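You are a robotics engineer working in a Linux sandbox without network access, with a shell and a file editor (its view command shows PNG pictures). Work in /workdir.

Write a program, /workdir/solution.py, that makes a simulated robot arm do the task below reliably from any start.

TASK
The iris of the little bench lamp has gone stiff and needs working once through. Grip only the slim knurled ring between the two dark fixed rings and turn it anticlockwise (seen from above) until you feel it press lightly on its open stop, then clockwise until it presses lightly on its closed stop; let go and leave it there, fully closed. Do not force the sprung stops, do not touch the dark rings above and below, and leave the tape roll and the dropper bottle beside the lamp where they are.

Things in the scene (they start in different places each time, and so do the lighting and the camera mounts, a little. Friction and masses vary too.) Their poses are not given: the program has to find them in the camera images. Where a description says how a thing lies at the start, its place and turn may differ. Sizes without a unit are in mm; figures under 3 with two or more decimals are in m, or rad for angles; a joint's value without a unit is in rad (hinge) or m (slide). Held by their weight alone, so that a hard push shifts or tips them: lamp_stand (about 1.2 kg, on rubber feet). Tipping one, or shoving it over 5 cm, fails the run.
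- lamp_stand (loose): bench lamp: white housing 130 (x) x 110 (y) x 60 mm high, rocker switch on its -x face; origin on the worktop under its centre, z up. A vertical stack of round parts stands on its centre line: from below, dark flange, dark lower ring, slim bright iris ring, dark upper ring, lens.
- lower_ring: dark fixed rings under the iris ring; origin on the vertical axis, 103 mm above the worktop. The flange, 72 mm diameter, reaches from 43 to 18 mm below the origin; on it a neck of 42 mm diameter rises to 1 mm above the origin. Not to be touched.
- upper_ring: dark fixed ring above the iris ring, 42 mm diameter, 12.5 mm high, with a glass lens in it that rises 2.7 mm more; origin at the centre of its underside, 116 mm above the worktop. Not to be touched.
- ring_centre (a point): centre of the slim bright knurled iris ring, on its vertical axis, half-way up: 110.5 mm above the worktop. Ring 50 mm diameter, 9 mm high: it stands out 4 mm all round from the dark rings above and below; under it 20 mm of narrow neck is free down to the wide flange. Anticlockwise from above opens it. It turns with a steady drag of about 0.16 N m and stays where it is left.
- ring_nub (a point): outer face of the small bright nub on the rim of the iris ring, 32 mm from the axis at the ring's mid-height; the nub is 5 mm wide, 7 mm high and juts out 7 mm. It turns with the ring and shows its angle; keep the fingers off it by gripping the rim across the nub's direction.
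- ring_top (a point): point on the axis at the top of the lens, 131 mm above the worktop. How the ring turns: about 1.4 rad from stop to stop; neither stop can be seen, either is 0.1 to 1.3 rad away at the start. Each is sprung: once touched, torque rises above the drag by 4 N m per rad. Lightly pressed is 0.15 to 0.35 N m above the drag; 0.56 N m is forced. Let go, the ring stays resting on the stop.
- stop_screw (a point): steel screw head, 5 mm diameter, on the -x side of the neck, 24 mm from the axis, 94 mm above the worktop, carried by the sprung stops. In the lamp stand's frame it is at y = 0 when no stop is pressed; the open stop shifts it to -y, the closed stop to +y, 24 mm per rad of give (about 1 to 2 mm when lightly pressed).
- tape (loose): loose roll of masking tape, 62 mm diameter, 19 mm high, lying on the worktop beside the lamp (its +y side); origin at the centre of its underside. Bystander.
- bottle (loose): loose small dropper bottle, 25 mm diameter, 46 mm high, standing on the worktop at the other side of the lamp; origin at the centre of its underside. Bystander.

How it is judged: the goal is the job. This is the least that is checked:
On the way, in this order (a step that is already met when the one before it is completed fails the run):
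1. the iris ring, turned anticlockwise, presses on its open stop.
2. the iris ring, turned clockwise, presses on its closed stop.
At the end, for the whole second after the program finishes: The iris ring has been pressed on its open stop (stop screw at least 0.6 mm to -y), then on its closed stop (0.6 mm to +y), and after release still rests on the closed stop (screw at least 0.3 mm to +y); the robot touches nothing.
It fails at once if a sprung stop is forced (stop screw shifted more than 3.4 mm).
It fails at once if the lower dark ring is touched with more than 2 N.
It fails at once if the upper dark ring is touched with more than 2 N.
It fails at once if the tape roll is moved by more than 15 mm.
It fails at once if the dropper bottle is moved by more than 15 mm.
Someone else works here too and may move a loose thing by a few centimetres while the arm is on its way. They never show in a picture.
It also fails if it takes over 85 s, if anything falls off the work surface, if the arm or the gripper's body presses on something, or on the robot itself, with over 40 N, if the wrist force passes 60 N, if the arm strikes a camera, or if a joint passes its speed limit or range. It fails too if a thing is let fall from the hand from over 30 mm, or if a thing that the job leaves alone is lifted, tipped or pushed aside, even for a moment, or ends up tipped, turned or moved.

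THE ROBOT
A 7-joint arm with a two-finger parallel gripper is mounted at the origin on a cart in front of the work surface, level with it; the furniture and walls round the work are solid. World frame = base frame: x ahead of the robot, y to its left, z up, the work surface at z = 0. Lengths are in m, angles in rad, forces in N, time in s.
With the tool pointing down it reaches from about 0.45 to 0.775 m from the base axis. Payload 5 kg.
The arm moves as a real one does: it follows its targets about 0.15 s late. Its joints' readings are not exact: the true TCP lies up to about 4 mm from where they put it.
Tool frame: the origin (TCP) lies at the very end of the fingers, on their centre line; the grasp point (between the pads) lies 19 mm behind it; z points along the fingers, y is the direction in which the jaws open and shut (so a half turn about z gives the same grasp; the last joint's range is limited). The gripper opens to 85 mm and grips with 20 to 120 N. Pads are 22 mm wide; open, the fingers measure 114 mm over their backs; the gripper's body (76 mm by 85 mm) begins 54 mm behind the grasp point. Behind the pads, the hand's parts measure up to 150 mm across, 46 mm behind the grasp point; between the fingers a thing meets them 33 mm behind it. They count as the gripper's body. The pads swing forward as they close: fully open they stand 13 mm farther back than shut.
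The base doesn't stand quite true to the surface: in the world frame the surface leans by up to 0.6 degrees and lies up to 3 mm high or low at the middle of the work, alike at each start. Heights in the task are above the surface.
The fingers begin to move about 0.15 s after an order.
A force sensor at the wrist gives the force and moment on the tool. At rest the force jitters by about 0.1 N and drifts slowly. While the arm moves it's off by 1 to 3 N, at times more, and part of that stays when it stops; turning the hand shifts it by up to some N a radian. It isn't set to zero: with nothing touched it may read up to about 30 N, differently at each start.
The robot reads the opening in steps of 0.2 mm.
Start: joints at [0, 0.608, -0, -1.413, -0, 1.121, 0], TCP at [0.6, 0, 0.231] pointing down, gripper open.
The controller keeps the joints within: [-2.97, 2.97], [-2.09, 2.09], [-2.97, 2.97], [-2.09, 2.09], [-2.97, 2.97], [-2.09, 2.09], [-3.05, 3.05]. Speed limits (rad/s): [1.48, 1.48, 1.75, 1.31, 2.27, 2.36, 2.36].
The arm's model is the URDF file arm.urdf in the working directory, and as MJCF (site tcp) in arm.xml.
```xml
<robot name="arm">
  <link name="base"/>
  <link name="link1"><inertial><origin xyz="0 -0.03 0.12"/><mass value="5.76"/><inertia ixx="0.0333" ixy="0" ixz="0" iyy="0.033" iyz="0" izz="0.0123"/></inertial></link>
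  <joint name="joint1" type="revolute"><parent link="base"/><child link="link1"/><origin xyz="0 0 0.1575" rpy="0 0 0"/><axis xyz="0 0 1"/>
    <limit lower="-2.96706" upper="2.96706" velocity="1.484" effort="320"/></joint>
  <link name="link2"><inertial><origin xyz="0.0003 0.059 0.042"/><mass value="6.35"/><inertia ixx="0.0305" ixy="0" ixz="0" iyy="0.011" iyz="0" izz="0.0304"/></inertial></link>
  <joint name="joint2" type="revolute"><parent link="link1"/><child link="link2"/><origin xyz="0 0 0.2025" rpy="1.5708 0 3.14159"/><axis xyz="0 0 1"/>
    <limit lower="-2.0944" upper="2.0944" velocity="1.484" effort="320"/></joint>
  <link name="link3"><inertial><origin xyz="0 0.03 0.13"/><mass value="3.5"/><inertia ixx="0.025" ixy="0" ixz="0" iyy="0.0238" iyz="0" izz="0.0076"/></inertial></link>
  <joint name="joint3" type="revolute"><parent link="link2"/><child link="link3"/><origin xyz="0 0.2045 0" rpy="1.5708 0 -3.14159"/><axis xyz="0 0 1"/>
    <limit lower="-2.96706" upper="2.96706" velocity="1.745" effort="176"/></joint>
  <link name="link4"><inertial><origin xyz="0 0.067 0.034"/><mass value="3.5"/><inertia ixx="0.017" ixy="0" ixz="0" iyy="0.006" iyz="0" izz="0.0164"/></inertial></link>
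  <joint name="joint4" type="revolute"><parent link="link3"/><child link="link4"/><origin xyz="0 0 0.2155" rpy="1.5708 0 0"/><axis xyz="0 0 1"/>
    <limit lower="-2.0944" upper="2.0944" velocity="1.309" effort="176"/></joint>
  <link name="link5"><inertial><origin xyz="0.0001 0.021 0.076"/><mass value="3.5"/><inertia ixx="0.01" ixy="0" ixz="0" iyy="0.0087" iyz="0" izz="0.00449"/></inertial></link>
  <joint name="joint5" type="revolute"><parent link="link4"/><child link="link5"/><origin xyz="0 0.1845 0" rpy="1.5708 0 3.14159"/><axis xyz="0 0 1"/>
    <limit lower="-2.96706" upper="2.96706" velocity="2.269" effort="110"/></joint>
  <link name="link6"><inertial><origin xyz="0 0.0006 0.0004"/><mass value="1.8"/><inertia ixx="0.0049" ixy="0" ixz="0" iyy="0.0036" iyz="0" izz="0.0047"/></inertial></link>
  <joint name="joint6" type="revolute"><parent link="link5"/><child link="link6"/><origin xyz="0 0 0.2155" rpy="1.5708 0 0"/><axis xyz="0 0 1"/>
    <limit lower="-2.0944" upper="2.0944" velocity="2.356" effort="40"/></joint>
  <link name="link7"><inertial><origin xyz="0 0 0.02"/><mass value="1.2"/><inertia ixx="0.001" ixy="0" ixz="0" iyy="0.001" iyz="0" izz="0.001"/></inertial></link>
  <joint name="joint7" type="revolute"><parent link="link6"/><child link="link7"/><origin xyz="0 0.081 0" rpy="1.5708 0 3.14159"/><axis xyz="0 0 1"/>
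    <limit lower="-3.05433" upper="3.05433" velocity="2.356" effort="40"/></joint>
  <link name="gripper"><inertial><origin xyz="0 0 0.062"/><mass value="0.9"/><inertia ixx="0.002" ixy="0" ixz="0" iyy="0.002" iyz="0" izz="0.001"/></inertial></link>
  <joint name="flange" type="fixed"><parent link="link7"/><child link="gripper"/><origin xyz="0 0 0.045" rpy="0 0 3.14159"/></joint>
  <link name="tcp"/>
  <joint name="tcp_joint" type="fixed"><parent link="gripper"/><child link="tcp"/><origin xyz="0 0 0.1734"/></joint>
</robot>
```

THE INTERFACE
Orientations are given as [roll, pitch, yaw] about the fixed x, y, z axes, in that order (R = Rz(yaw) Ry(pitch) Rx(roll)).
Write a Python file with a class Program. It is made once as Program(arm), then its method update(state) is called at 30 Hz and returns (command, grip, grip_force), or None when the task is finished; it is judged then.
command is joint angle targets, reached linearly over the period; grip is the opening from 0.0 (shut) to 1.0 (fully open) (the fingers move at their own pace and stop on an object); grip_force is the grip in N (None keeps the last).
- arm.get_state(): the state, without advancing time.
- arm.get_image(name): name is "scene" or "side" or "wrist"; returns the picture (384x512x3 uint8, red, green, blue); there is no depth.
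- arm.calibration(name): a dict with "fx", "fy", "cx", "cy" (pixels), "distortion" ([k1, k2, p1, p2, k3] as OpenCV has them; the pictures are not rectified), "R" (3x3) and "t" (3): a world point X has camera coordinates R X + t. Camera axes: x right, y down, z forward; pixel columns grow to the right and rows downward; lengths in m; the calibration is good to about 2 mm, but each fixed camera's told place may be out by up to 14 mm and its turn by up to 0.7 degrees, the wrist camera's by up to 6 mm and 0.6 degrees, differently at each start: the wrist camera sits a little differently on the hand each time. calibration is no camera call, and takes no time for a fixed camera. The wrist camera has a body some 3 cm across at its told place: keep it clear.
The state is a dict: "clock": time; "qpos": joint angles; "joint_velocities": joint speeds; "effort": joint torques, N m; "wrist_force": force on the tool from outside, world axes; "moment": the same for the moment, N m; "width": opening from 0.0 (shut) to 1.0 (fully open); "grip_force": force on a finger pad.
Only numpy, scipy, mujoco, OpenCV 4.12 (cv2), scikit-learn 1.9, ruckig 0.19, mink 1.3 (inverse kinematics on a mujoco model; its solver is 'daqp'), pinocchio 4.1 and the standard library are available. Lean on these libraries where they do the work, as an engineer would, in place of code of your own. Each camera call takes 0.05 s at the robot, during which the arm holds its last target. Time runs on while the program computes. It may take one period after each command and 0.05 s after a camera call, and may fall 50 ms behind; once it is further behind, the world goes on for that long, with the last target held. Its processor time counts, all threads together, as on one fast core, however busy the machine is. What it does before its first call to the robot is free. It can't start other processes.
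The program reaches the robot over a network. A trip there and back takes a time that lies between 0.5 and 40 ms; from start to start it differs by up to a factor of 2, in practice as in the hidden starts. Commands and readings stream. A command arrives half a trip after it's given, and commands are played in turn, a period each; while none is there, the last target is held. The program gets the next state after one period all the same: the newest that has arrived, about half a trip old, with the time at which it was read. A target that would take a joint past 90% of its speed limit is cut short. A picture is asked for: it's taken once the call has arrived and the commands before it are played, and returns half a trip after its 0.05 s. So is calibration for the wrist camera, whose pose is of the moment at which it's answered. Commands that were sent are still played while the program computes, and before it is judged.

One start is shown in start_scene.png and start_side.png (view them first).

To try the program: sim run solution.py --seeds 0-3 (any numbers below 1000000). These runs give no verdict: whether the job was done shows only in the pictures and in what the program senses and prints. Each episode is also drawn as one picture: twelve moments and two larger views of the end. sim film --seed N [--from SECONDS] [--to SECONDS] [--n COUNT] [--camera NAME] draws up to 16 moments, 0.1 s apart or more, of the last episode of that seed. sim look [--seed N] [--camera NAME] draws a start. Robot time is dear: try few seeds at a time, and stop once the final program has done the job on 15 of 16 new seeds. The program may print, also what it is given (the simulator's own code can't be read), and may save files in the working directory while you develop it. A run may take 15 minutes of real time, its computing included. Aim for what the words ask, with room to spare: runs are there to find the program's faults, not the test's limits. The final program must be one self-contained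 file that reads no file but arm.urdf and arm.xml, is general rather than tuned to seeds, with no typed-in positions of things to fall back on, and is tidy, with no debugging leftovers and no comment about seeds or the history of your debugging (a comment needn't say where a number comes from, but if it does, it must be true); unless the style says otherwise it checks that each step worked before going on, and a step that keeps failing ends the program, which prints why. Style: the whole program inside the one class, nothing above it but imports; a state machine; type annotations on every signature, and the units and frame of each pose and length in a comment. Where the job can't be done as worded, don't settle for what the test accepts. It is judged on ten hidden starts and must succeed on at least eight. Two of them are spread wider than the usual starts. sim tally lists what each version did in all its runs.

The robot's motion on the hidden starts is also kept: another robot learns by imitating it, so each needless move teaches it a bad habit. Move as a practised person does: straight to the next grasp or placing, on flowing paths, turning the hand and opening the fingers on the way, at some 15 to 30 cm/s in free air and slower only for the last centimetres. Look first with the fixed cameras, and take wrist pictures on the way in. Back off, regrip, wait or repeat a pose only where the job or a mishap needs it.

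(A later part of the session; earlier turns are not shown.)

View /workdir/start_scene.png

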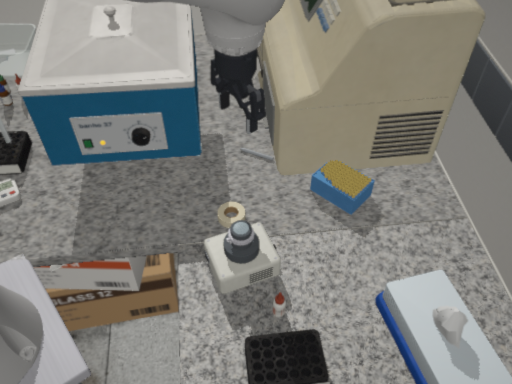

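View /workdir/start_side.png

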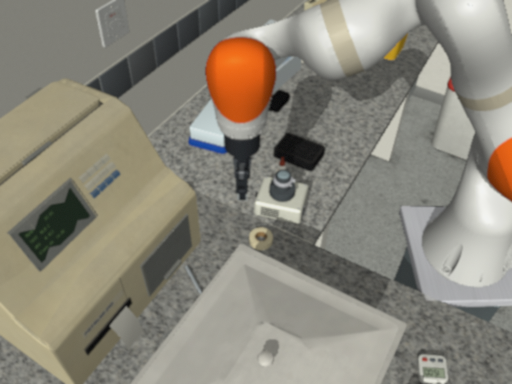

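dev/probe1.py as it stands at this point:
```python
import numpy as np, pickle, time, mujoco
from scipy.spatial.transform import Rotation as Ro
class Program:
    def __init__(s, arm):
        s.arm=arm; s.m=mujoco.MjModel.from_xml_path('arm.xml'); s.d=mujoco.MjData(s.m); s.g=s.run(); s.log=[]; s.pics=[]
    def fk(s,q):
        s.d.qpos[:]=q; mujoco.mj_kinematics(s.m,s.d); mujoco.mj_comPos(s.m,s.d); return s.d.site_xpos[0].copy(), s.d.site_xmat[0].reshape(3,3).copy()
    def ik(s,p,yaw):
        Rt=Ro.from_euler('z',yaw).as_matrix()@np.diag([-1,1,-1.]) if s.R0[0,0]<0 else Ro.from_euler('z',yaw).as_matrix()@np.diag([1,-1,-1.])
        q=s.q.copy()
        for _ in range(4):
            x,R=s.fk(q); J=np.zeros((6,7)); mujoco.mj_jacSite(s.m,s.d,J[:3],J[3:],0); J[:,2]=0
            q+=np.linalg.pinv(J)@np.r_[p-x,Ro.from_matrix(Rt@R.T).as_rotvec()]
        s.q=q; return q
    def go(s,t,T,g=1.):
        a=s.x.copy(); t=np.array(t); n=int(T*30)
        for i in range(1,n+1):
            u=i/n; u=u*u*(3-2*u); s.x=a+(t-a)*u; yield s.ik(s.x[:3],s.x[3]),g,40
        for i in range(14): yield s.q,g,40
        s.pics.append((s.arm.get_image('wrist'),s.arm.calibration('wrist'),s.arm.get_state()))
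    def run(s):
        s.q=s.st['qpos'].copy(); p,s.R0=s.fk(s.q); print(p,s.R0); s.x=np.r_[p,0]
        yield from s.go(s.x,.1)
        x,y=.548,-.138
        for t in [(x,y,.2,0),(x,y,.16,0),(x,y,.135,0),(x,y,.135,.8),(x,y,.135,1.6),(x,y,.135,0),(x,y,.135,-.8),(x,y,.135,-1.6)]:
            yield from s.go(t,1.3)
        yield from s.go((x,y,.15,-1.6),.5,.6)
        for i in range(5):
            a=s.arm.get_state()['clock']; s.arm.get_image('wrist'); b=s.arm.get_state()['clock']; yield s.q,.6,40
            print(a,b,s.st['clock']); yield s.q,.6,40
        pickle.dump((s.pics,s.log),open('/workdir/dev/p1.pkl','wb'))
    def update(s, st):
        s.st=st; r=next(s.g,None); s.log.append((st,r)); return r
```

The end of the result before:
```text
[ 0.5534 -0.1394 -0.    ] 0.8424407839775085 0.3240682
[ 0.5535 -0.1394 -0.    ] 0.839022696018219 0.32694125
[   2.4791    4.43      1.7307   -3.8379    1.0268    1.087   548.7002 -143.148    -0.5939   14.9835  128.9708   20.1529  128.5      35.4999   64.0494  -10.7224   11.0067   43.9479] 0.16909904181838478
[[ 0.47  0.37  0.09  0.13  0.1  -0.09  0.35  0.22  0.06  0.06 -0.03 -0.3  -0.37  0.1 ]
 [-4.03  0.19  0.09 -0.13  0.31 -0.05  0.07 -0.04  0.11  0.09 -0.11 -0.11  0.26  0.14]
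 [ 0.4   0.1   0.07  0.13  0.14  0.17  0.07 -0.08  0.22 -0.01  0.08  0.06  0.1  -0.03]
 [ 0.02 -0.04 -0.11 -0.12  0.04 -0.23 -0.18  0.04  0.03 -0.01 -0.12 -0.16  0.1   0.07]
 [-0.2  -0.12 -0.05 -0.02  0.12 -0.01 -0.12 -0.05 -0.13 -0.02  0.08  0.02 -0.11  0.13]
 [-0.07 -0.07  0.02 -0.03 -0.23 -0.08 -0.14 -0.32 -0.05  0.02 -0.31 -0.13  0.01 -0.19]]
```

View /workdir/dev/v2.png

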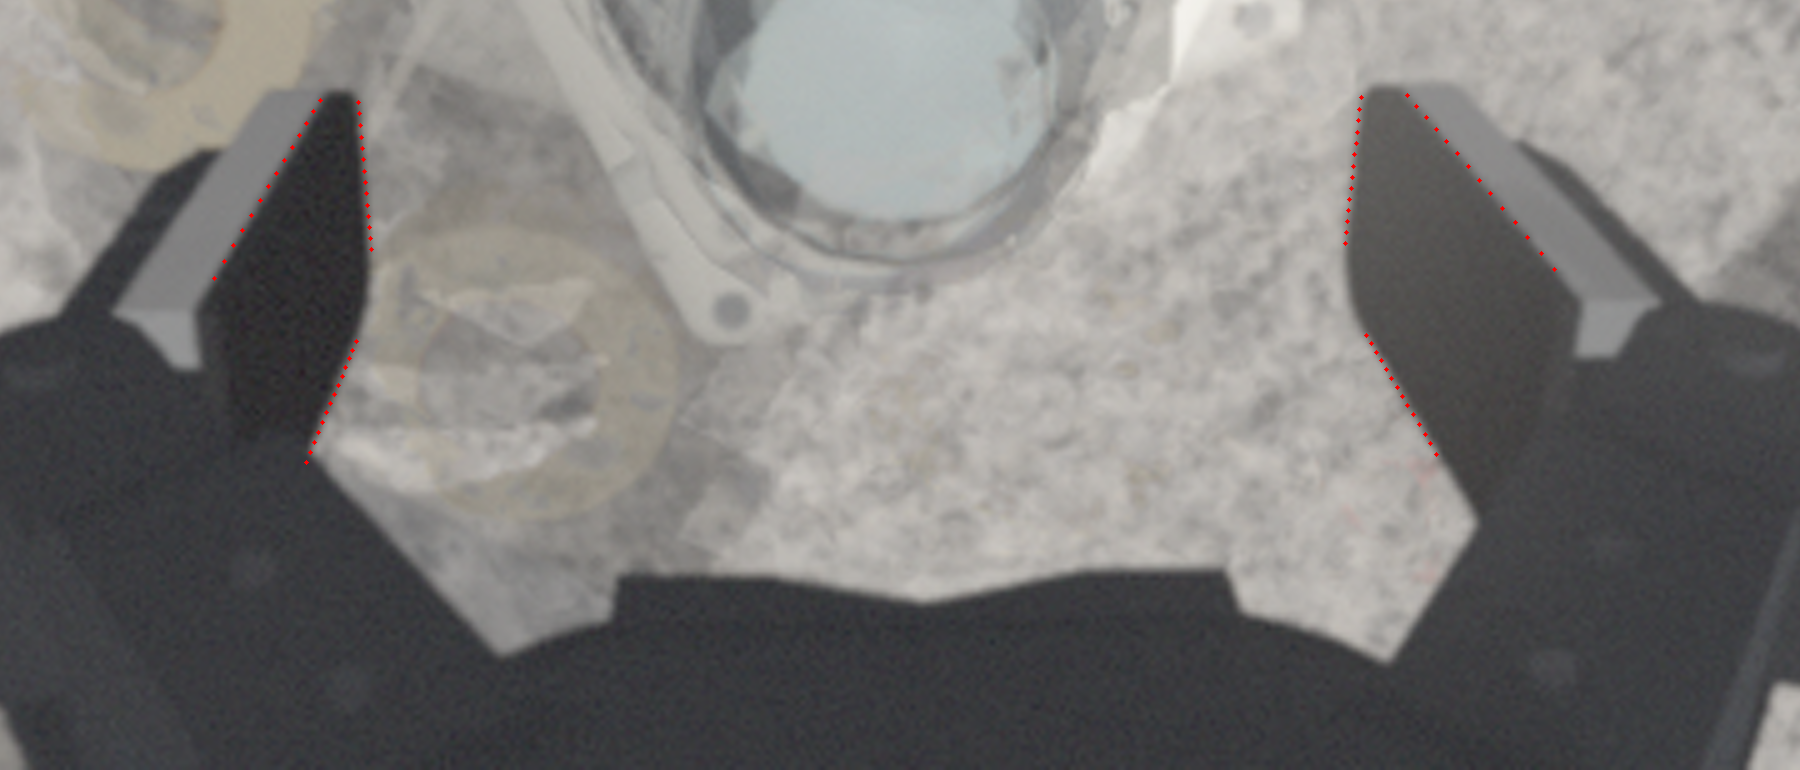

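```bash
cd /workdir; cat > solution.py <<'E'
from collections import deque
from typing import Any, Callable

import cv2
import mujoco
import numpy as np
import ruckig
from scipy.ndimage import gaussian_filter1d, map_coordinates
from scipy.optimize import least_squares
from scipy.spatial.transform import Rotation


class Program:
    """Works the iris ring of the bench lamp onto its open stop, then onto its closed stop.

    States: survey -> approach -> descend -> grip -> turn -> press (open stop)
            -> turn -> press (closed stop) -> release -> retreat -> done.

    Units are m, rad, s, N and N m unless a comment says otherwise. Frames: "world" is the
    robot's base, "tool" is at the TCP, "lamp" has the world's axes and its origin on the
    worktop under the ring. A "camera" is a calibration dict; "px" are image pixels.
    """

    # The round parts from below: radius, bottom, top (m, lamp), grey of the side, grey of the top.
    STACK = ((0.050, 0.060, 0.060, 200, 200),
             (0.036, 0.060, 0.085, 55, 75),
             (0.021, 0.085, 0.104, 55, 75),
             (0.025, 0.106, 0.115, 130, 170),
             (0.021, 0.116, 0.1285, 55, 75),
             (0.015, 0.1285, 0.130, 145, 145))
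    FLANGE_RADIUS, FLANGE_TOP = 0.036, 0.085  # m, lamp
    LENS_RADIUS, LENS_RIM = 0.015, 0.129      # m, lamp; measured in wrist pictures
    RING_HEIGHT = 0.1105                      # m, lamp
    RING_DIAMETER = 0.050                     # m
    NUB_RADIUS, NUB_HEIGHT = 0.030, 0.112     # m, lamp; where the nub is sampled
    NUB_ANGLES = np.radians(np.arange(0, 360, 3))  # rad about world z

    # Straight edges of the open +y pad, end to end (m, tool); measured in wrist pictures.
    PAD_EDGES = (((0.008, 0.0425, -0.013), (-0.006, 0.0425, -0.013)),
                 ((-0.0107, 0.0425, -0.020), (-0.0107, 0.0425, -0.033)),
                 ((0.011, 0.04395, -0.046), (0.011, 0.04395, -0.020)))
    FULL_OPENING = 0.085   # m between the pads
    NEAR_OPENING = 0.058   # m between the pads, just clear of the ring

    HOVER_HEIGHT = 0.155   # m, lamp; TCP with the fingers clear above the lens
    GRASP_HEIGHT = 0.096   # m, lamp; TCP with the pads on the ring, clear of the flange
    LEAVE_HEIGHT = 0.175   # m, lamp; TCP at the end

    PERIOD = 1 / 30        # s
    GRIP_FORCE = 45.0      # N
    BUMP_FORCE = 8.0       # N; something is in the way
    FREE_RATE, SWEEP_RATE, FEEL_RATE = 1.3, 0.7, 0.2  # rad/s: in air, between stops, near a stop
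    STROKE = 1.4           # rad from stop to stop
    STROKE_DOUBT = 0.22    # rad
    DRAG = 0.16            # N m
    STOP_STIFFNESS = 4.0   # N m/rad
    TOUCH_TORQUE = 0.07    # N m above the drag: a stop is felt
    PRESS_TORQUE = 0.25    # N m above the drag: the middle of "lightly pressed"
    PRESS_BAND = 0.05      # N m either side of PRESS_TORQUE
    TRIES = 3
    TIME_LIMITS = {"survey": 5, "approach": 10, "descend": 5, "grip": 4,
                   "turn": 12, "press": 4, "release": 3, "retreat": 4}  # s

    def __init__(self, arm: Any) -> None:
        cv2.setNumThreads(1)
        self.arm = arm
        self.model = mujoco.MjModel.from_xml_path("arm.xml")
        self.data = mujoco.MjData(self.model)
        self.site = self.model.site("tcp").id
        self.handlers = {name: getattr(self, name) for name in self.TIME_LIMITS}

        self.reading = arm.get_state()
        self.recent = deque([self.reading], maxlen=8)
        self.joints = np.array(self.reading["qpos"])  # rad, the command
        self.pose = self.hand_pose(self.joints)       # TCP x, y, z (m) and yaw (rad), world, as read
        self.command = self.pose.copy()               # the same, as last commanded
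        self.goal = self.pose.copy()                  # the same, where the hand is heading
        self.opening = self.FULL_OPENING              # m, commanded
        self.planner = ruckig.Ruckig(4, self.PERIOD)
        self.plan_in, self.plan_out = ruckig.InputParameter(4), ruckig.OutputParameter(4)
        self.plan_in.current_position = self.pose.tolist()
        self.plan_in.max_acceleration = [0.9, 0.9, 0.9, 4.0]
        self.plan_in.max_jerk = [7.0, 7.0, 7.0, 60.0]
        self.speed, self.yaw_rate = 0.25, self.FREE_RATE  # m/s, rad/s

        self.told_mount: dict = {}   # wrist camera against the tool frame, as told
        self.mount_error: np.ndarray | None = None  # its shift (m) and turn (rad), tool
        self.wrist_pictures: list[np.ndarray] = []
        self.lamp = np.zeros(3)      # m, world; origin of the lamp frame, set by the survey
        self.nub_votes = np.zeros(len(self.NUB_ANGLES))
        self.rest_force = np.zeros(3)  # N, world; the reading with nothing touched
        self.rest_moment = 0.0         # N m about world z; the same

        self.direction = 1           # +1 anticlockwise (opening), -1 clockwise (closing)
        self.turn_origin = 0.0       # rad, world; yaw at which this turn began
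        self.open_stop: float | None = None  # rad, world; yaw at which the open stop is met
        self.drag = self.DRAG        # N m, as felt just before the present angle
        self.torque_trace: list[tuple[float, float]] = []  # (rad turned, N m)

        self.state, self.entered = "survey", self.reading["clock"]
        self.setbacks: dict[str, int] = {}
        self.failure: str | None = None

    def update(self, state: dict) -> tuple[np.ndarray, float, float] | None:
        self.reading = state
        self.recent.append(state)
        self.pose = self.hand_pose(state["qpos"])
        if self.elapsed() > self.TIME_LIMITS[self.state]:
            following = self.give_up(f"'{self.state}' did not finish in time")
        else:
            following = self.handlers[self.state]()
        if following == "done":
            print(f"Failed: {self.failure}." if self.failure else "The iris is worked through and closed.")
            return None
        if following != self.state:
            self.state, self.entered = following, state["clock"]
        self.advance()
        return self.joints.copy(), self.opening / self.FULL_OPENING, self.GRIP_FORCE

    # ---- States: each returns the name of the next one ----

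    def survey(self) -> str:
        """Finds the lamp and its nub with the fixed cameras."""
        views = []
        for name in ("scene", "side"):
            grey, camera = self.grey(self.arm.get_image(name)), self.arm.calibration(name)
            middle = self.back_project(camera, np.array([camera["cx"], camera["cy"]]), 0.0)
            lamp, score = self.find_stack(grey, camera, middle, 2)
            if score > 0.78 and 0.35 < np.linalg.norm(lamp) < 0.85:
                views.append((score, lamp, grey, camera))
        if not views:
            return self.retry("survey", "the fixed cameras do not show the lamp")
        best = max(views, key=lambda view: view[0])[1]
        views = [view for view in views if np.linalg.norm(view[1] - best) < 0.05]
        self.lamp = np.mean([view[1] for view in views], axis=0)
        for _, lamp, grey, camera in views:
            self.vote_for_nub(grey, camera, lamp)

        told = self.arm.calibration("wrist")
        position, rotation = self.tool_frame(self.reading["qpos"])
        self.told_mount = dict(told, R=told["R"] @ rotation, t=told["R"] @ position + told["t"])
        self.rest_force = self.mean_of("wrist_force", 1)
        self.goal[3] = self.grasp_yaw()
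        self.aim(self.HOVER_HEIGHT, 0.25)
        return "approach"

    def approach(self) -> str:
        """Flies in over the lamp and, as it arrives, looks whether the lamp is still there."""
        if np.linalg.norm(self.pose[:3] - self.goal[:3]) > 0.012 or abs(self.pose[3] - self.goal[3]) > 0.12:
            return "approach"
        sharp = self.look()
        shift = np.linalg.norm(self.lamp[:2] - self.goal[:2])  # m
        self.aim(self.HOVER_HEIGHT, 0.25)
        if not sharp:
            return self.retry("approach", "the wrist camera does not show the lens and the pads")
        yaw = self.grasp_yaw()
        if abs(np.sin(yaw - self.goal[3])) > 0.35:
            self.goal[3] = yaw
            return self.retry("approach", "the nub's direction stays unclear")
        if shift > 0.018:
            return self.retry("approach", "the lamp keeps moving")
        self.rest_force = self.mean_of("wrist_force", 4)
        self.aim(self.GRASP_HEIGHT, 0.12)
        return "descend"

    def descend(self) -> str:
        """Lowers the open fingers round the ring and centres them on it from a last picture."""
        if np.linalg.norm(self.mean_of("wrist_force", 2) - self.rest_force) > self.BUMP_FORCE:
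            return self.retry("retreat", "the fingers bump into something on the way down")
        if not self.arrived(0.0007):
            return "descend"
        if not self.look() or np.linalg.norm(self.lamp[:2] - self.goal[:2]) > 0.015:
            return self.retry("retreat", "the ring is not between the fingers")
        self.rest_force, self.rest_moment = self.mean_of("wrist_force", 4), self.mean_of("moment", 8)[2]
        self.aim(self.GRASP_HEIGHT, 0.05)
        self.opening = self.NEAR_OPENING
        return "grip"

    def grip(self) -> str:
        """Closes on the ring once centred; the opening shows whether the pads are on its rim."""
        if self.opening == self.NEAR_OPENING:
            if np.allclose(self.command, self.goal, atol=2e-4):
                self.opening = 0.0
            return "grip"
        widths = [reading["width"] * self.FULL_OPENING for reading in self.recent][-4:]  # m
        if np.ptp(widths) > 0.0003 or self.reading["grip_force"] < 0.5 * self.GRIP_FORCE:
            return "grip"
        if not self.holding():
            return self.retry("release", "the pads do not close on the ring's rim")
        self.open_stop = None
        return self.begin_turn(1)

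    def turn(self) -> str:
        """Turns the ring until its torque rises above the drag; slowly where a stop may be."""
        if not self.holding():
            return self.retry("release", "the ring slips from the fingers")
        turned = self.direction * (self.pose[3] - self.turn_origin)  # rad
        if turned > self.STROKE + self.STROKE_DOUBT:
            return self.give_up("no stop is felt within the ring's stroke")

        # The sensor's zero wanders as the hand turns, so the drag is taken from just behind.
        self.torque_trace.append((turned, self.torque(1)))
        behind = [torque for angle, torque in self.torque_trace
                  if max(0.04, turned - 0.13) < angle < turned - 0.035]
        if len(behind) >= 3:
            self.drag = float(np.median(behind))
        if self.torque(2) - self.drag > self.TOUCH_TORQUE:
            self.press_to(self.torque(1) - self.drag)
            return "press"

        sweeping = (self.open_stop is not None
                    and self.open_stop - self.command[3] < self.STROKE - self.STROKE_DOUBT)
        self.yaw_rate = self.SWEEP_RATE if sweeping else self.FEEL_RATE
        self.goal[3] = self.command[3] + 0.3 * self.direction
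        return "turn"

    def press(self) -> str:
        """Settles on the stop with a light torque."""
        if not self.arrived(0.002, 0.004):
            return "press"
        excess = self.torque(3) - self.drag  # N m
        if excess < self.TOUCH_TORQUE:
            return self.retry("turn", "the ring catches where there is no stop")
        if abs(excess - self.PRESS_TORQUE) > self.PRESS_BAND:
            self.press_to(excess)
            return "press"
        stop = self.pose[3] - self.direction * excess / self.STOP_STIFFNESS  # rad, world yaw
        if self.direction > 0:
            print(f"Open stop pressed with {excess:.2f} N m above the drag.")
            self.open_stop = stop
            return self.begin_turn(-1)
        stroke = self.open_stop - stop  # rad
        if abs(stroke - self.STROKE) > self.STROKE_DOUBT:
            return self.give_up(f"the ring stops {stroke:.2f} rad from its open stop")
        print(f"Closed stop pressed with {excess:.2f} N m above the drag, {stroke:.2f} rad further.")
        self.direction = 0
        return "release"

    def release(self) -> str:
        """Opens the fingers with the hand still, so that the ring stays as it is."""
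        self.opening = self.FULL_OPENING
        return "retreat" if self.reading["width"] * self.FULL_OPENING > self.NEAR_OPENING else "release"

    def retreat(self) -> str:
        """Lifts straight off the lamp: to finish, or to try again after a mishap."""
        finished = self.direction == 0 or self.failure is not None
        self.goal[2] = self.lamp[2] + (self.LEAVE_HEIGHT if finished else self.HOVER_HEIGHT)
        self.speed, self.yaw_rate = 0.2, self.FREE_RATE
        if not self.arrived(0.003):
            return "retreat"
        return "done" if finished else "approach"

    # ---- Shared by the states ----

    def retry(self, state: str, reason: str) -> str:
        """Goes on in the given state, unless the same thing has gone wrong too often."""
        self.setbacks[reason] = self.setbacks.get(reason, 0) + 1
        if self.setbacks[reason] > self.TRIES:
            return self.give_up(reason)
        if state == "release":
            self.goal = self.command.copy()
        return state

    def give_up(self, reason: str) -> str:
        """Notes why the job failed and gets clear of the lamp if the fingers are round it."""
        self.failure = self.failure or reason
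        self.goal = self.command.copy()
        return "release" if self.state in ("descend", "grip", "turn", "press") else "done"

    def elapsed(self) -> float:
        """Time (s) spent in the present state."""
        return self.reading["clock"] - self.entered

    def mean_of(self, key: str, count: int) -> np.ndarray:
        """Mean of the last few readings of one entry of the robot's state."""
        return np.mean([reading[key] for reading in self.recent][-count:], axis=0)

    def torque(self, count: int) -> float:
        """Torque (N m) with which the ring resists the present turn, over the last few readings."""
        return float(-self.direction * (self.mean_of("moment", count)[2] - self.rest_moment))

    def holding(self) -> bool:
        """Whether the pads squeeze something as wide as the ring."""
        gap = self.reading["width"] * self.FULL_OPENING  # m
        return bool(abs(gap - self.RING_DIAMETER) < 0.003 and self.mean_of("grip_force", 3) > 10.0)

    def begin_turn(self, direction: int) -> str:
        """Starts a turn from the present yaw: +1 anticlockwise, -1 clockwise."""
        self.direction, self.turn_origin = direction, self.pose[3]
        self.drag, self.torque_trace = self.DRAG, []
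        return "turn"

    def press_to(self, excess: float) -> None:
        """Aims at the yaw that presses lightly, given the present torque above the drag (N m)."""
        self.goal[3] = self.pose[3] + self.direction * (self.PRESS_TORQUE - excess) / self.STOP_STIFFNESS

    # ---- Motion ----

    def aim(self, height: float, speed: float) -> None:
        """Heads for the lamp's axis at a TCP height (m, lamp) and a speed (m/s)."""
        self.goal[:3] = self.lamp + [0.0, 0.0, height]
        self.speed = speed

    def arrived(self, distance: float, angle: float = 0.02) -> bool:
        """Whether the command and the hand are both within a distance (m) and angle (rad) of the goal."""
        return all(np.linalg.norm(pose[:3] - self.goal[:3]) < distance and abs(pose[3] - self.goal[3]) < angle
                   for pose in (self.command, self.pose))

    def advance(self) -> None:
        """Moves the command one period along a jerk-limited path to the goal."""
        # On the way down the sideways correction must be over first, so the axes are not tied.
        self.plan_in.synchronization = (ruckig.Synchronization.No if self.state == "descend"
                                        else ruckig.Synchronization.Phase)
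        self.plan_in.target_position = self.goal.tolist()
        self.plan_in.max_velocity = [self.speed] * 3 + [self.yaw_rate]
        self.planner.update(self.plan_in, self.plan_out)
        self.plan_out.pass_to_input(self.plan_in)
        self.command = np.array(self.plan_out.new_position)
        self.joints = self.solve_joints(self.command)

    def tool_frame(self, joints: np.ndarray) -> tuple[np.ndarray, np.ndarray]:
        """Position (m) and rotation matrix of the tool in the world at joint angles (rad)."""
        self.data.qpos[:] = joints
        mujoco.mj_kinematics(self.model, self.data)
        return self.data.site_xpos[self.site].copy(), self.data.site_xmat[self.site].reshape(3, 3).copy()

    def hand_pose(self, joints: np.ndarray) -> np.ndarray:
        """TCP x, y, z (m) and yaw (rad) in the world at joint angles (rad)."""
        position, rotation = self.tool_frame(joints)
        yaw = np.arctan2(rotation[1, 0], rotation[0, 0])
        return np.append(position, np.unwrap([joints[0] - joints[6], yaw])[1])

    def solve_joints(self, pose: np.ndarray) -> np.ndarray:
        """Joint angles (rad) for the tool pointing down at x, y, z (m) and yaw (rad), world."""
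        wanted = Rotation.from_euler("xyz", [np.pi, 0.0, pose[3]]).as_matrix()
        joints, jacobian = self.joints.copy(), np.zeros((6, 7))
        used = [0, 1, 3, 4, 5, 6]  # the third joint stays put, which keeps the elbow up
        for _ in range(3):
            position, rotation = self.tool_frame(joints)
            mujoco.mj_comPos(self.model, self.data)
            mujoco.mj_jacSite(self.model, self.data, jacobian[:3], jacobian[3:], self.site)
            error = np.append(pose[:3] - position, Rotation.from_matrix(wanted @ rotation.T).as_rotvec())
            joints[used] += np.linalg.lstsq(jacobian[:, used], error, rcond=1e-2)[0]
        return np.clip(joints, *(0.99 * self.model.jnt_range.T))

    # ---- Vision ----

    def look(self) -> bool:
        """Updates the lamp's place from a wrist picture; true if it is now known precisely."""
        before = self.arm.get_state()
        grey = self.grey(self.arm.get_image("wrist"))
        after = self.arm.get_state()
        share = np.clip(1.0 - 0.05 / max(after["clock"] - before["clock"], 0.05), 0.0, 1.0)
        position, rotation = self.tool_frame((1 - share) * before["qpos"] + share * after["qpos"])

        self.wrist_pictures.append(grey)
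        pads_seen = self.fit_mount(np.mean(self.wrist_pictures, axis=0))
        mount = self.mount(self.mount_error)
        camera = dict(mount, R=mount["R"] @ rotation.T, t=mount["t"] - mount["R"] @ rotation.T @ position)
        rough, score = self.find_stack(grey, camera, self.lamp, 4)
        if score < 0.5:
            return False
        lamp, lens_seen = self.fit_lens(grey, camera, rough)
        self.lamp = lamp if lens_seen else rough
        if lens_seen:
            self.vote_for_nub(grey, camera, lamp)
        return pads_seen and lens_seen

    def mount(self, error: np.ndarray) -> dict:
        """The wrist camera against the tool frame, shifted (m) and turned (rad) from where it is told."""
        rotation = self.told_mount["R"] @ cv2.Rodrigues(error[3:])[0].T
        return dict(self.told_mount, R=rotation, t=-rotation @ (self.eye(self.told_mount) + error[:3]))

    def fit_mount(self, grey: np.ndarray) -> bool:
        """Finds how the wrist camera sits on the hand from the edges of the open pads."""
        lines = [np.linspace(*(np.array(edge) * [1, side, 1]), 14)[::side]
                 for side in (-1, 1) for edge in self.PAD_EDGES]
        points = np.vstack(lines)  # m, tool
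        ahead = points + np.vstack([np.gradient(line, axis=0) for line in lines])
        normals = self.normals(self.told_mount, points, ahead)
        if self.mount_error is None:
            shifts = np.mgrid[-9:10, -9:10, -6:7:3].reshape(3, -1).T * 0.001  # m, tool
            pixels = self.project(self.told_mount, points - shifts[:, None])
            step = (self.tone(self.sample(grey, pixels + 2 * normals))
                    - self.tone(self.sample(grey, pixels - 2 * normals)))
            self.mount_error = np.append(shifts[np.minimum(step, 0.6).sum(axis=1).argmax()], np.zeros(3))
        spread = np.array([0.004] * 3 + [0.005] * 3)  # m, rad
        self.mount_error, matched = self.fit_edges(
            grey, lambda error: self.project(self.mount(error), points), normals, self.mount_error, spread, 5)
        return matched > 0.6

    def fit_lens(self, grey: np.ndarray, camera: dict, lamp: np.ndarray) -> tuple[np.ndarray, bool]:
        """Refines the lamp's origin (m, world) on the rim of the lens; also tells whether that fits."""
        angles = np.linspace(0.0, 2 * np.pi, 96, endpoint=False)
        rim = self.circle(lamp, self.LENS_RADIUS, self.LENS_RIM, angles)
        normals = self.normals(camera, rim, np.roll(rim, 1, axis=0))
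        shift, matched = self.fit_edges(
            grey, lambda offset: self.project(camera, rim + offset), normals, np.zeros(3), np.full(3, 0.01), 9)
        return lamp + shift, bool(matched > 0.7 and abs(lamp[2] + shift[2]) < 0.012)

    def fit_edges(self, grey: np.ndarray, outline: Callable[[np.ndarray], np.ndarray], normals: np.ndarray,
                  guess: np.ndarray, spread: np.ndarray, reach: int) -> tuple[np.ndarray, float]:
        """Fits the parameters of an outline (px) to edges within reach (px) that brighten along its normals.

        The parameters are expected within their spread of zero. Also returns the share of points that fit.
        """
        for span in (reach, 3):
            steps = np.arange(-span, span + 0.25, 0.5)  # px
            pixels = outline(guess)
            profile = self.sample(grey, pixels[:, None] + normals[:, None] * steps[:, None])
            # Relative contrast picks the edge, so that shadows do not; plain contrast then places it.
            picked = steps[gaussian_filter1d(self.tone(profile), 1.5, order=1, mode="nearest").argmax(axis=1)]
            weight = np.maximum(np.gradient(profile, axis=1), 1e-3) ** 2 * (abs(steps - picked[:, None]) <= 2)
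            found = pixels + normals * (weight @ steps / weight.sum(axis=1))[:, None]
            fit = least_squares(lambda x: np.append(((outline(x) - found) * normals).sum(axis=1), 0.4 * x / spread),
                                guess, loss="soft_l1", f_scale=0.3, x_scale=spread, ftol=1e-4, max_nfev=15)
            guess = fit.x
        return guess, float(np.mean(abs(fit.fun[:len(normals)]) < 0.9))

    def find_stack(self, grey: np.ndarray, camera: dict, guess: np.ndarray, shrink: int) -> tuple[np.ndarray, float]:
        """The lamp's origin (m, world) and its correlation score, by matching a drawing of its round parts.

        A shrunk copy of the whole picture is searched first; the guess (m, world) only sets the perspective.
        """
        tones, lamp = self.tone(grey), guess
        for factor in (shrink, 1):
            drawing, mask, corner = self.draw_stack(camera, lamp)
            origin = np.zeros(2, int) if factor > 1 else np.maximum(corner - 8, 0)  # px
            end = np.array(grey.shape[::-1]) if factor > 1 else corner + drawing.shape[::-1] + 8
            area = tones[origin[1]:end[1], origin[0]:end[0]]
            if min(np.subtract(area.shape, drawing.shape)) < 3 * factor:
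                return lamp, 0.0
            area, drawing, mask = (cv2.resize(image, None, fx=1 / factor, fy=1 / factor, interpolation=cv2.INTER_AREA)
                                   for image in (area, drawing, mask))
            scores = cv2.matchTemplate(area, drawing, cv2.TM_CCOEFF_NORMED, mask=np.uint8(mask > 0.9))
            scores = np.nan_to_num(scores, posinf=0.0, neginf=0.0)
            _, score, _, (column, row) = cv2.minMaxLoc(scores[1:-1, 1:-1])
            near = scores[row:row + 3, column:column + 3]
            fine = [np.clip(0.5 * (c - a) / max(2 * b - a - c, 1e-6), -1, 1) for a, b, c in (near[1], near[:, 1])]
            slide = origin + factor * (np.add([column, row], fine) + 1) - corner  # px
            ring = lamp + [0.0, 0.0, self.RING_HEIGHT]
            lamp = lamp + self.back_project(camera, self.project(camera, ring) + slide, ring[2]) - ring
        return lamp, score

    def draw_stack(self, camera: dict, lamp: np.ndarray) -> tuple[np.ndarray, np.ndarray, np.ndarray]:
        """Tones, mask and top left corner (px) of the round parts of a lamp at an origin (m, world)."""
        angles = np.linspace(0.0, 2 * np.pi, 36, endpoint=False)
        rims = np.array([[self.project(camera, self.circle(lamp, part[0], height, angles)) for height in part[1:3]]
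                         for part in self.STACK])
        corner = np.floor(rims.min(axis=(0, 1, 2))).astype(int)
        size = (np.ceil(rims.max(axis=(0, 1, 2))).astype(int) - corner + 1)[::-1]
        drawing, mask = np.full(size, self.STACK[0][4], np.uint8), np.zeros(size, np.float32)
        for (*_, side, top), rim in zip(self.STACK, np.int32((rims - corner) * 16)):
            hull = cv2.convexHull(rim.reshape(-1, 2))
            cv2.fillConvexPoly(drawing, hull, side, cv2.LINE_AA, 4)
            cv2.fillConvexPoly(drawing, rim[1], top, cv2.LINE_AA, 4)
            cv2.fillConvexPoly(mask, hull, 1.0, cv2.LINE_8, 4)
        return self.tone(cv2.GaussianBlur(np.float32(drawing), (0, 0), 0.8)), mask, corner

    def vote_for_nub(self, grey: np.ndarray, camera: dict, lamp: np.ndarray) -> None:
        """Adds a picture's evidence for and against each direction of the nub; lamp in m, world.

        The bright nub is sure to show only where the dark flange lies behind it.
        """
        eye = self.eye(camera)
        tones, margins = [], []
        for offset in (0.0, -0.22, 0.22):  # rad: on the nub and on either side of it
            points = self.circle(lamp, self.NUB_RADIUS, self.NUB_HEIGHT, self.NUB_ANGLES + offset)
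            behind = eye + (points - eye) * (lamp[2] + self.FLANGE_TOP - eye[2]) / (points[0, 2] - eye[2])
            margins.append(self.FLANGE_RADIUS - np.linalg.norm((behind - lamp)[:, :2], axis=1))  # m
            tones.append(self.tone(self.sample(grey, self.project(camera, points))))
        ridge = tones[0] - np.maximum(tones[1], tones[2])
        blur = 1.5 * np.linalg.norm(eye - lamp) / camera["fx"]  # m
        seen = np.maximum(ridge - 0.12, 0.0) * (margins[0] > 0.0)
        missed = (ridge < 0.12) & (np.min(margins, axis=0) > blur)
        self.nub_votes += 30.0 * seen - 4.0 * missed

    def grasp_yaw(self) -> float:
        """The hand's yaw (rad, world) that puts the jaws across the nub with the last joint near mid-range."""
        belief = np.exp(self.nub_votes - self.nub_votes.max())
        bearing = np.arctan2(self.lamp[1], self.lamp[0])
        return float(bearing + 0.5 * np.angle(belief @ np.exp(2j * (self.NUB_ANGLES - bearing))))

    def normals(self, camera: dict, points: np.ndarray, ahead: np.ndarray) -> np.ndarray:
        """Unit image normals of a curve running from points to the points ahead (m, the camera's frame of reference)."""
        along = self.project(camera, ahead) - self.project(camera, points)
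        return along[:, ::-1] * [-1, 1] / np.linalg.norm(along, axis=1, keepdims=True)

    def back_project(self, camera: dict, pixel: np.ndarray, height: float) -> np.ndarray:
        """The point (m, world) seen at a pixel on the level plane at a height (m, world)."""
        matrix = np.array([[camera["fx"], 0, camera["cx"]], [0, camera["fy"], camera["cy"]], [0, 0, 1]])
        ideal = cv2.undistortPoints(pixel.reshape(1, 1, 2), matrix, camera["distortion"])
        ray, eye = np.append(ideal, 1.0) @ camera["R"], self.eye(camera)
        return eye + ray * (height - eye[2]) / ray[2]

    @staticmethod
    def project(camera: dict, points: np.ndarray) -> np.ndarray:
        """Pixels of points (m) given in the frame that the camera is calibrated against."""
        local = points @ camera["R"].T + camera["t"]
        x, y = local[..., 0] / local[..., 2], local[..., 1] / local[..., 2]
        k1, k2, p1, p2, k3 = camera["distortion"]
        r2 = x * x + y * y
        gain = 1 + r2 * (k1 + r2 * (k2 + r2 * k3)) + 2 * (p1 * y + p2 * x)
        return np.stack([camera["fx"] * (x * gain + p2 * r2) + camera["cx"],
                         camera["fy"] * (y * gain + p1 * r2) + camera["cy"]], axis=-1)

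    @staticmethod
    def eye(camera: dict) -> np.ndarray:
        """The camera's place (m) in the frame that it is calibrated against."""
        return -camera["R"].T @ camera["t"]

    @staticmethod
    def circle(lamp: np.ndarray, radius: float, height: float, angles: np.ndarray) -> np.ndarray:
        """Points (m, world) round a lamp's origin (m, world) at a radius and a height (m, lamp)."""
        return lamp + np.column_stack([radius * np.cos(angles), radius * np.sin(angles), np.full(len(angles), height)])

    @staticmethod
    def sample(grey: np.ndarray, pixels: np.ndarray) -> np.ndarray:
        """Interpolated grey values at pixels (column, row)."""
        return map_coordinates(grey, [pixels[..., 1], pixels[..., 0]], order=1, mode="nearest")

    @staticmethod
    def grey(picture: np.ndarray) -> np.ndarray:
        """Grey values of a colour picture."""
        return np.float32(cv2.cvtColor(picture, cv2.COLOR_RGB2GRAY))

    @staticmethod
    def tone(grey: np.ndarray) -> np.ndarray:
        """Log brightness, in which a contrast is much the same in light and in shadow."""
        return np.log(grey + 10.0)
E
cat > dev/wrap.txt <<'E'


import pickle as _pk, time as _t
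_Base = Program
class _Arm:
    def __init__(s, a): s.a=a; s.pics=[]; s.cal={}
    def get_state(s): return s.a.get_state()
    def calibration(s,n): s.cal[n]=s.a.calibration(n); return s.cal[n]
    def get_image(s,n):
        b=s.a.get_state(); im=s.a.get_image(n); s.pics.append((n,im,b,s.a.get_state())); return im
class Program(_Base):
    def __init__(s,a): super().__init__(_Arm(a)); s.log=[]; s.id=int(_t.time()*1000)%10**9; np.set_printoptions(precision=2,suppress=True,linewidth=200); print('id',s.id); s.m=[]
    def fit_edges(s,*a):
        r=super().fit_edges(*a); s.m.append(r[1]); return r
    def find_stack(s,*a):
        r=super().find_stack(*a); s.m.append(r[1]); return r
    def retry(s,a,b): print('RETRY',b); return super().retry(a,b)
    def show(s,w,t): print(w,'t%.2f'%s.reading['clock'],s.lamp*1000,np.array(s.m),'nub',3*s.nub_votes.argmax(),'%.1f yaw %.0f'%(s.nub_votes.max(),np.degrees(s.grasp_yaw())),'cpu %.3f'%(_t.process_time()-t)); s.m=[]
    def look(s):
        t=_t.process_time(); r=super().look(); s.show('look %s'%r,t); return r
    def survey(s):
        t=_t.process_time(); r=super().survey(); s.show('survey',t); return r
    def update(s,st):
        r=super().update(st); s.log.append(dict(st,state=s.state,pose=s.pose.copy(),cmd=s.command.copy(),drag=s.drag,dir=s.direction,f0=s.rest_force,m0=s.rest_moment,lamp=s.lamp.copy()))
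        if r is None: _pk.dump((s.log,s.arm.pics,s.arm.cal,s.mount_error),open('/workdir/dev/run_%d.pkl'%s.id,'wb'))
        return r
E
cat > dev/go.sh <<'E'
cd /workdir; cat solution.py dev/wrap.txt > dev/logged.py; sim run dev/logged.py --seeds $1
E
cat > dev/off.py <<'E'
import sys,glob,pickle,time,numpy as np
sys.path.insert(0,'.');from solution import Program
np.set_printoptions(precision=2,suppress=True,linewidth=200)
class A:
    def __init__(s,d):s.d=d
    def get_state(s):return s.d['st']
    def get_image(s,n):return s.d[n][0]
    def calibration(s,n):return s.d[n][1]
D=[pickle.load(open(f,'rb')) for f in sorted(glob.glob('dev/start*'))]
for d in D:
    p=Program(A(d));t=time.process_time();p.update(d['st']);t=time.process_time()-t;l=p.lamp.copy();y=np.degrees(p.goal[3]);v=p.nub_votes.copy()
    ok=p.look();print(l*1e3,'%.3f yaw %.0f'%(t,y),3*v.argmax(),v.max().round(1),ok,p.lamp*1e3,p.mount_error*1e3)
for im,c,st in pickle.load(open('dev/p1.pkl','rb'))[0][1:-1]:
    a=A(D[0]);p=Program(a);p.update(D[0]['st']);a.d={'st':st,'wrist':(im,c)};t=time.process_time();print(p.look(),p.lamp*1e3,p.mount_error*1e3,time.process_time()-t)
E
OMP_NUM_THREADS=1 python dev/off.py
```

```text
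[ 550.83 -141.83    0.  ] 0.036 yaw 35 216 13.2 True [ 550.93 -141.77    0.14] [ 2.28  3.94  1.92 -5.81  2.44 -1.59]
[572.   -13.72  -0.  ] 0.037 yaw -15 165 12.3 True [569.61 -26.4    0.52] [ 5.33  0.03  0.82  2.83 -5.81 -4.53]
[ 626.58 -197.91    0.  ] 0.023 yaw 9 189 16.4 False [ 626.58 -197.91    0.  ] [-0.04 -0.22  3.66 -6.08 -0.8  -0.74]
[487.72 -48.13   0.  ] 0.035 yaw -46 132 5.3 True [495.22 -55.84   1.34] [ 3.55 -2.1   2.86 -9.32 -0.47  2.18]
[514.79 -82.8    0.  ] 0.033 yaw -16 0 0.0 True [522.41 -85.36  -0.06] [-1.11  0.73 -3.81 -2.56  1.51  4.45]
[ 587.6 -164.8    0. ] 0.026 yaw 12 192 17.8 False [ 581.88 -172.2     0.  ] [ 0.6  -1.4   5.62 -4.61 -1.46  2.12]
[ 634.23 -193.11    0.  ] 0.031 yaw 6 186 20.0 False [ 634.23 -193.11    0.  ] [-3.58 -0.47 -1.23  1.88 -1.32 -1.07]
[484.33 -31.45   0.  ] 0.029 yaw -16 165 3.1 True [490.13 -35.     1.82] [ 0.32  2.8   2.72 -0.01 -0.17  4.21]
[ 523.97 -125.02    0.  ] 0.027 yaw 9 189 10.5 False [ 524.22 -109.56    0.  ] [ 1.92  2.92  2.63  3.51 -1.99 -6.05]
[515.44 -37.41   0.  ] 0.022 yaw -16 168 2.9 True [514.29 -54.05  -0.13] [ 3.93  3.63 -1.68 -6.7  -1.84 -0.35]
[ 658.08 -166.12    0.  ] 0.027 yaw 25 204 17.0 False [ 658.08 -166.12    0.  ] [ 1.02 -1.49  2.87  1.37 -6.06 -0.75]
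[592.42 -81.53   0.  ] 0.031 yaw -36 138 5.4 True [595.05 -71.24  -0.12] [ 5.09 -0.04 -0.77  6.91 -1.52 -1.76]
True [ 549.01 -143.1     0.32] [ 2.43  4.23  1.81 -4.92  1.12  0.6 ] 0.06400105200000006
True [ 548.76 -143.25   -0.54] [ 2.41  3.97  1.78 -6.55  1.15 -0.48] 0.0733172289999997
True [ 548.61 -143.23   -0.7 ] [ 2.4   3.99  1.71 -6.27  1.04 -0.36] 0.06344731599999998
True [ 548.74 -143.11   -0.77] [ 2.19  4.03  1.7  -5.5   3.31 -0.9 ] 0.06364896299999989
True [ 548.71 -143.12   -0.68] [ 2.32  3.94  1.9  -6.55  1.81 -0.56] 0.06391813199999996
True [ 548.59 -143.19   -0.7 ] [ 2.41  4.16  1.67 -5.44  1.18  0.32] 0.06322665099999991
True [ 548.56 -143.18   -0.86] [ 2.47  3.97  1.91 -6.69  0.53 -0.08] 0.06730891499999991
True [ 548.64 -143.06   -0.91] [ 2.53  4.03  1.99 -6.05  0.11 -0.31] 0.06359108499999966
```

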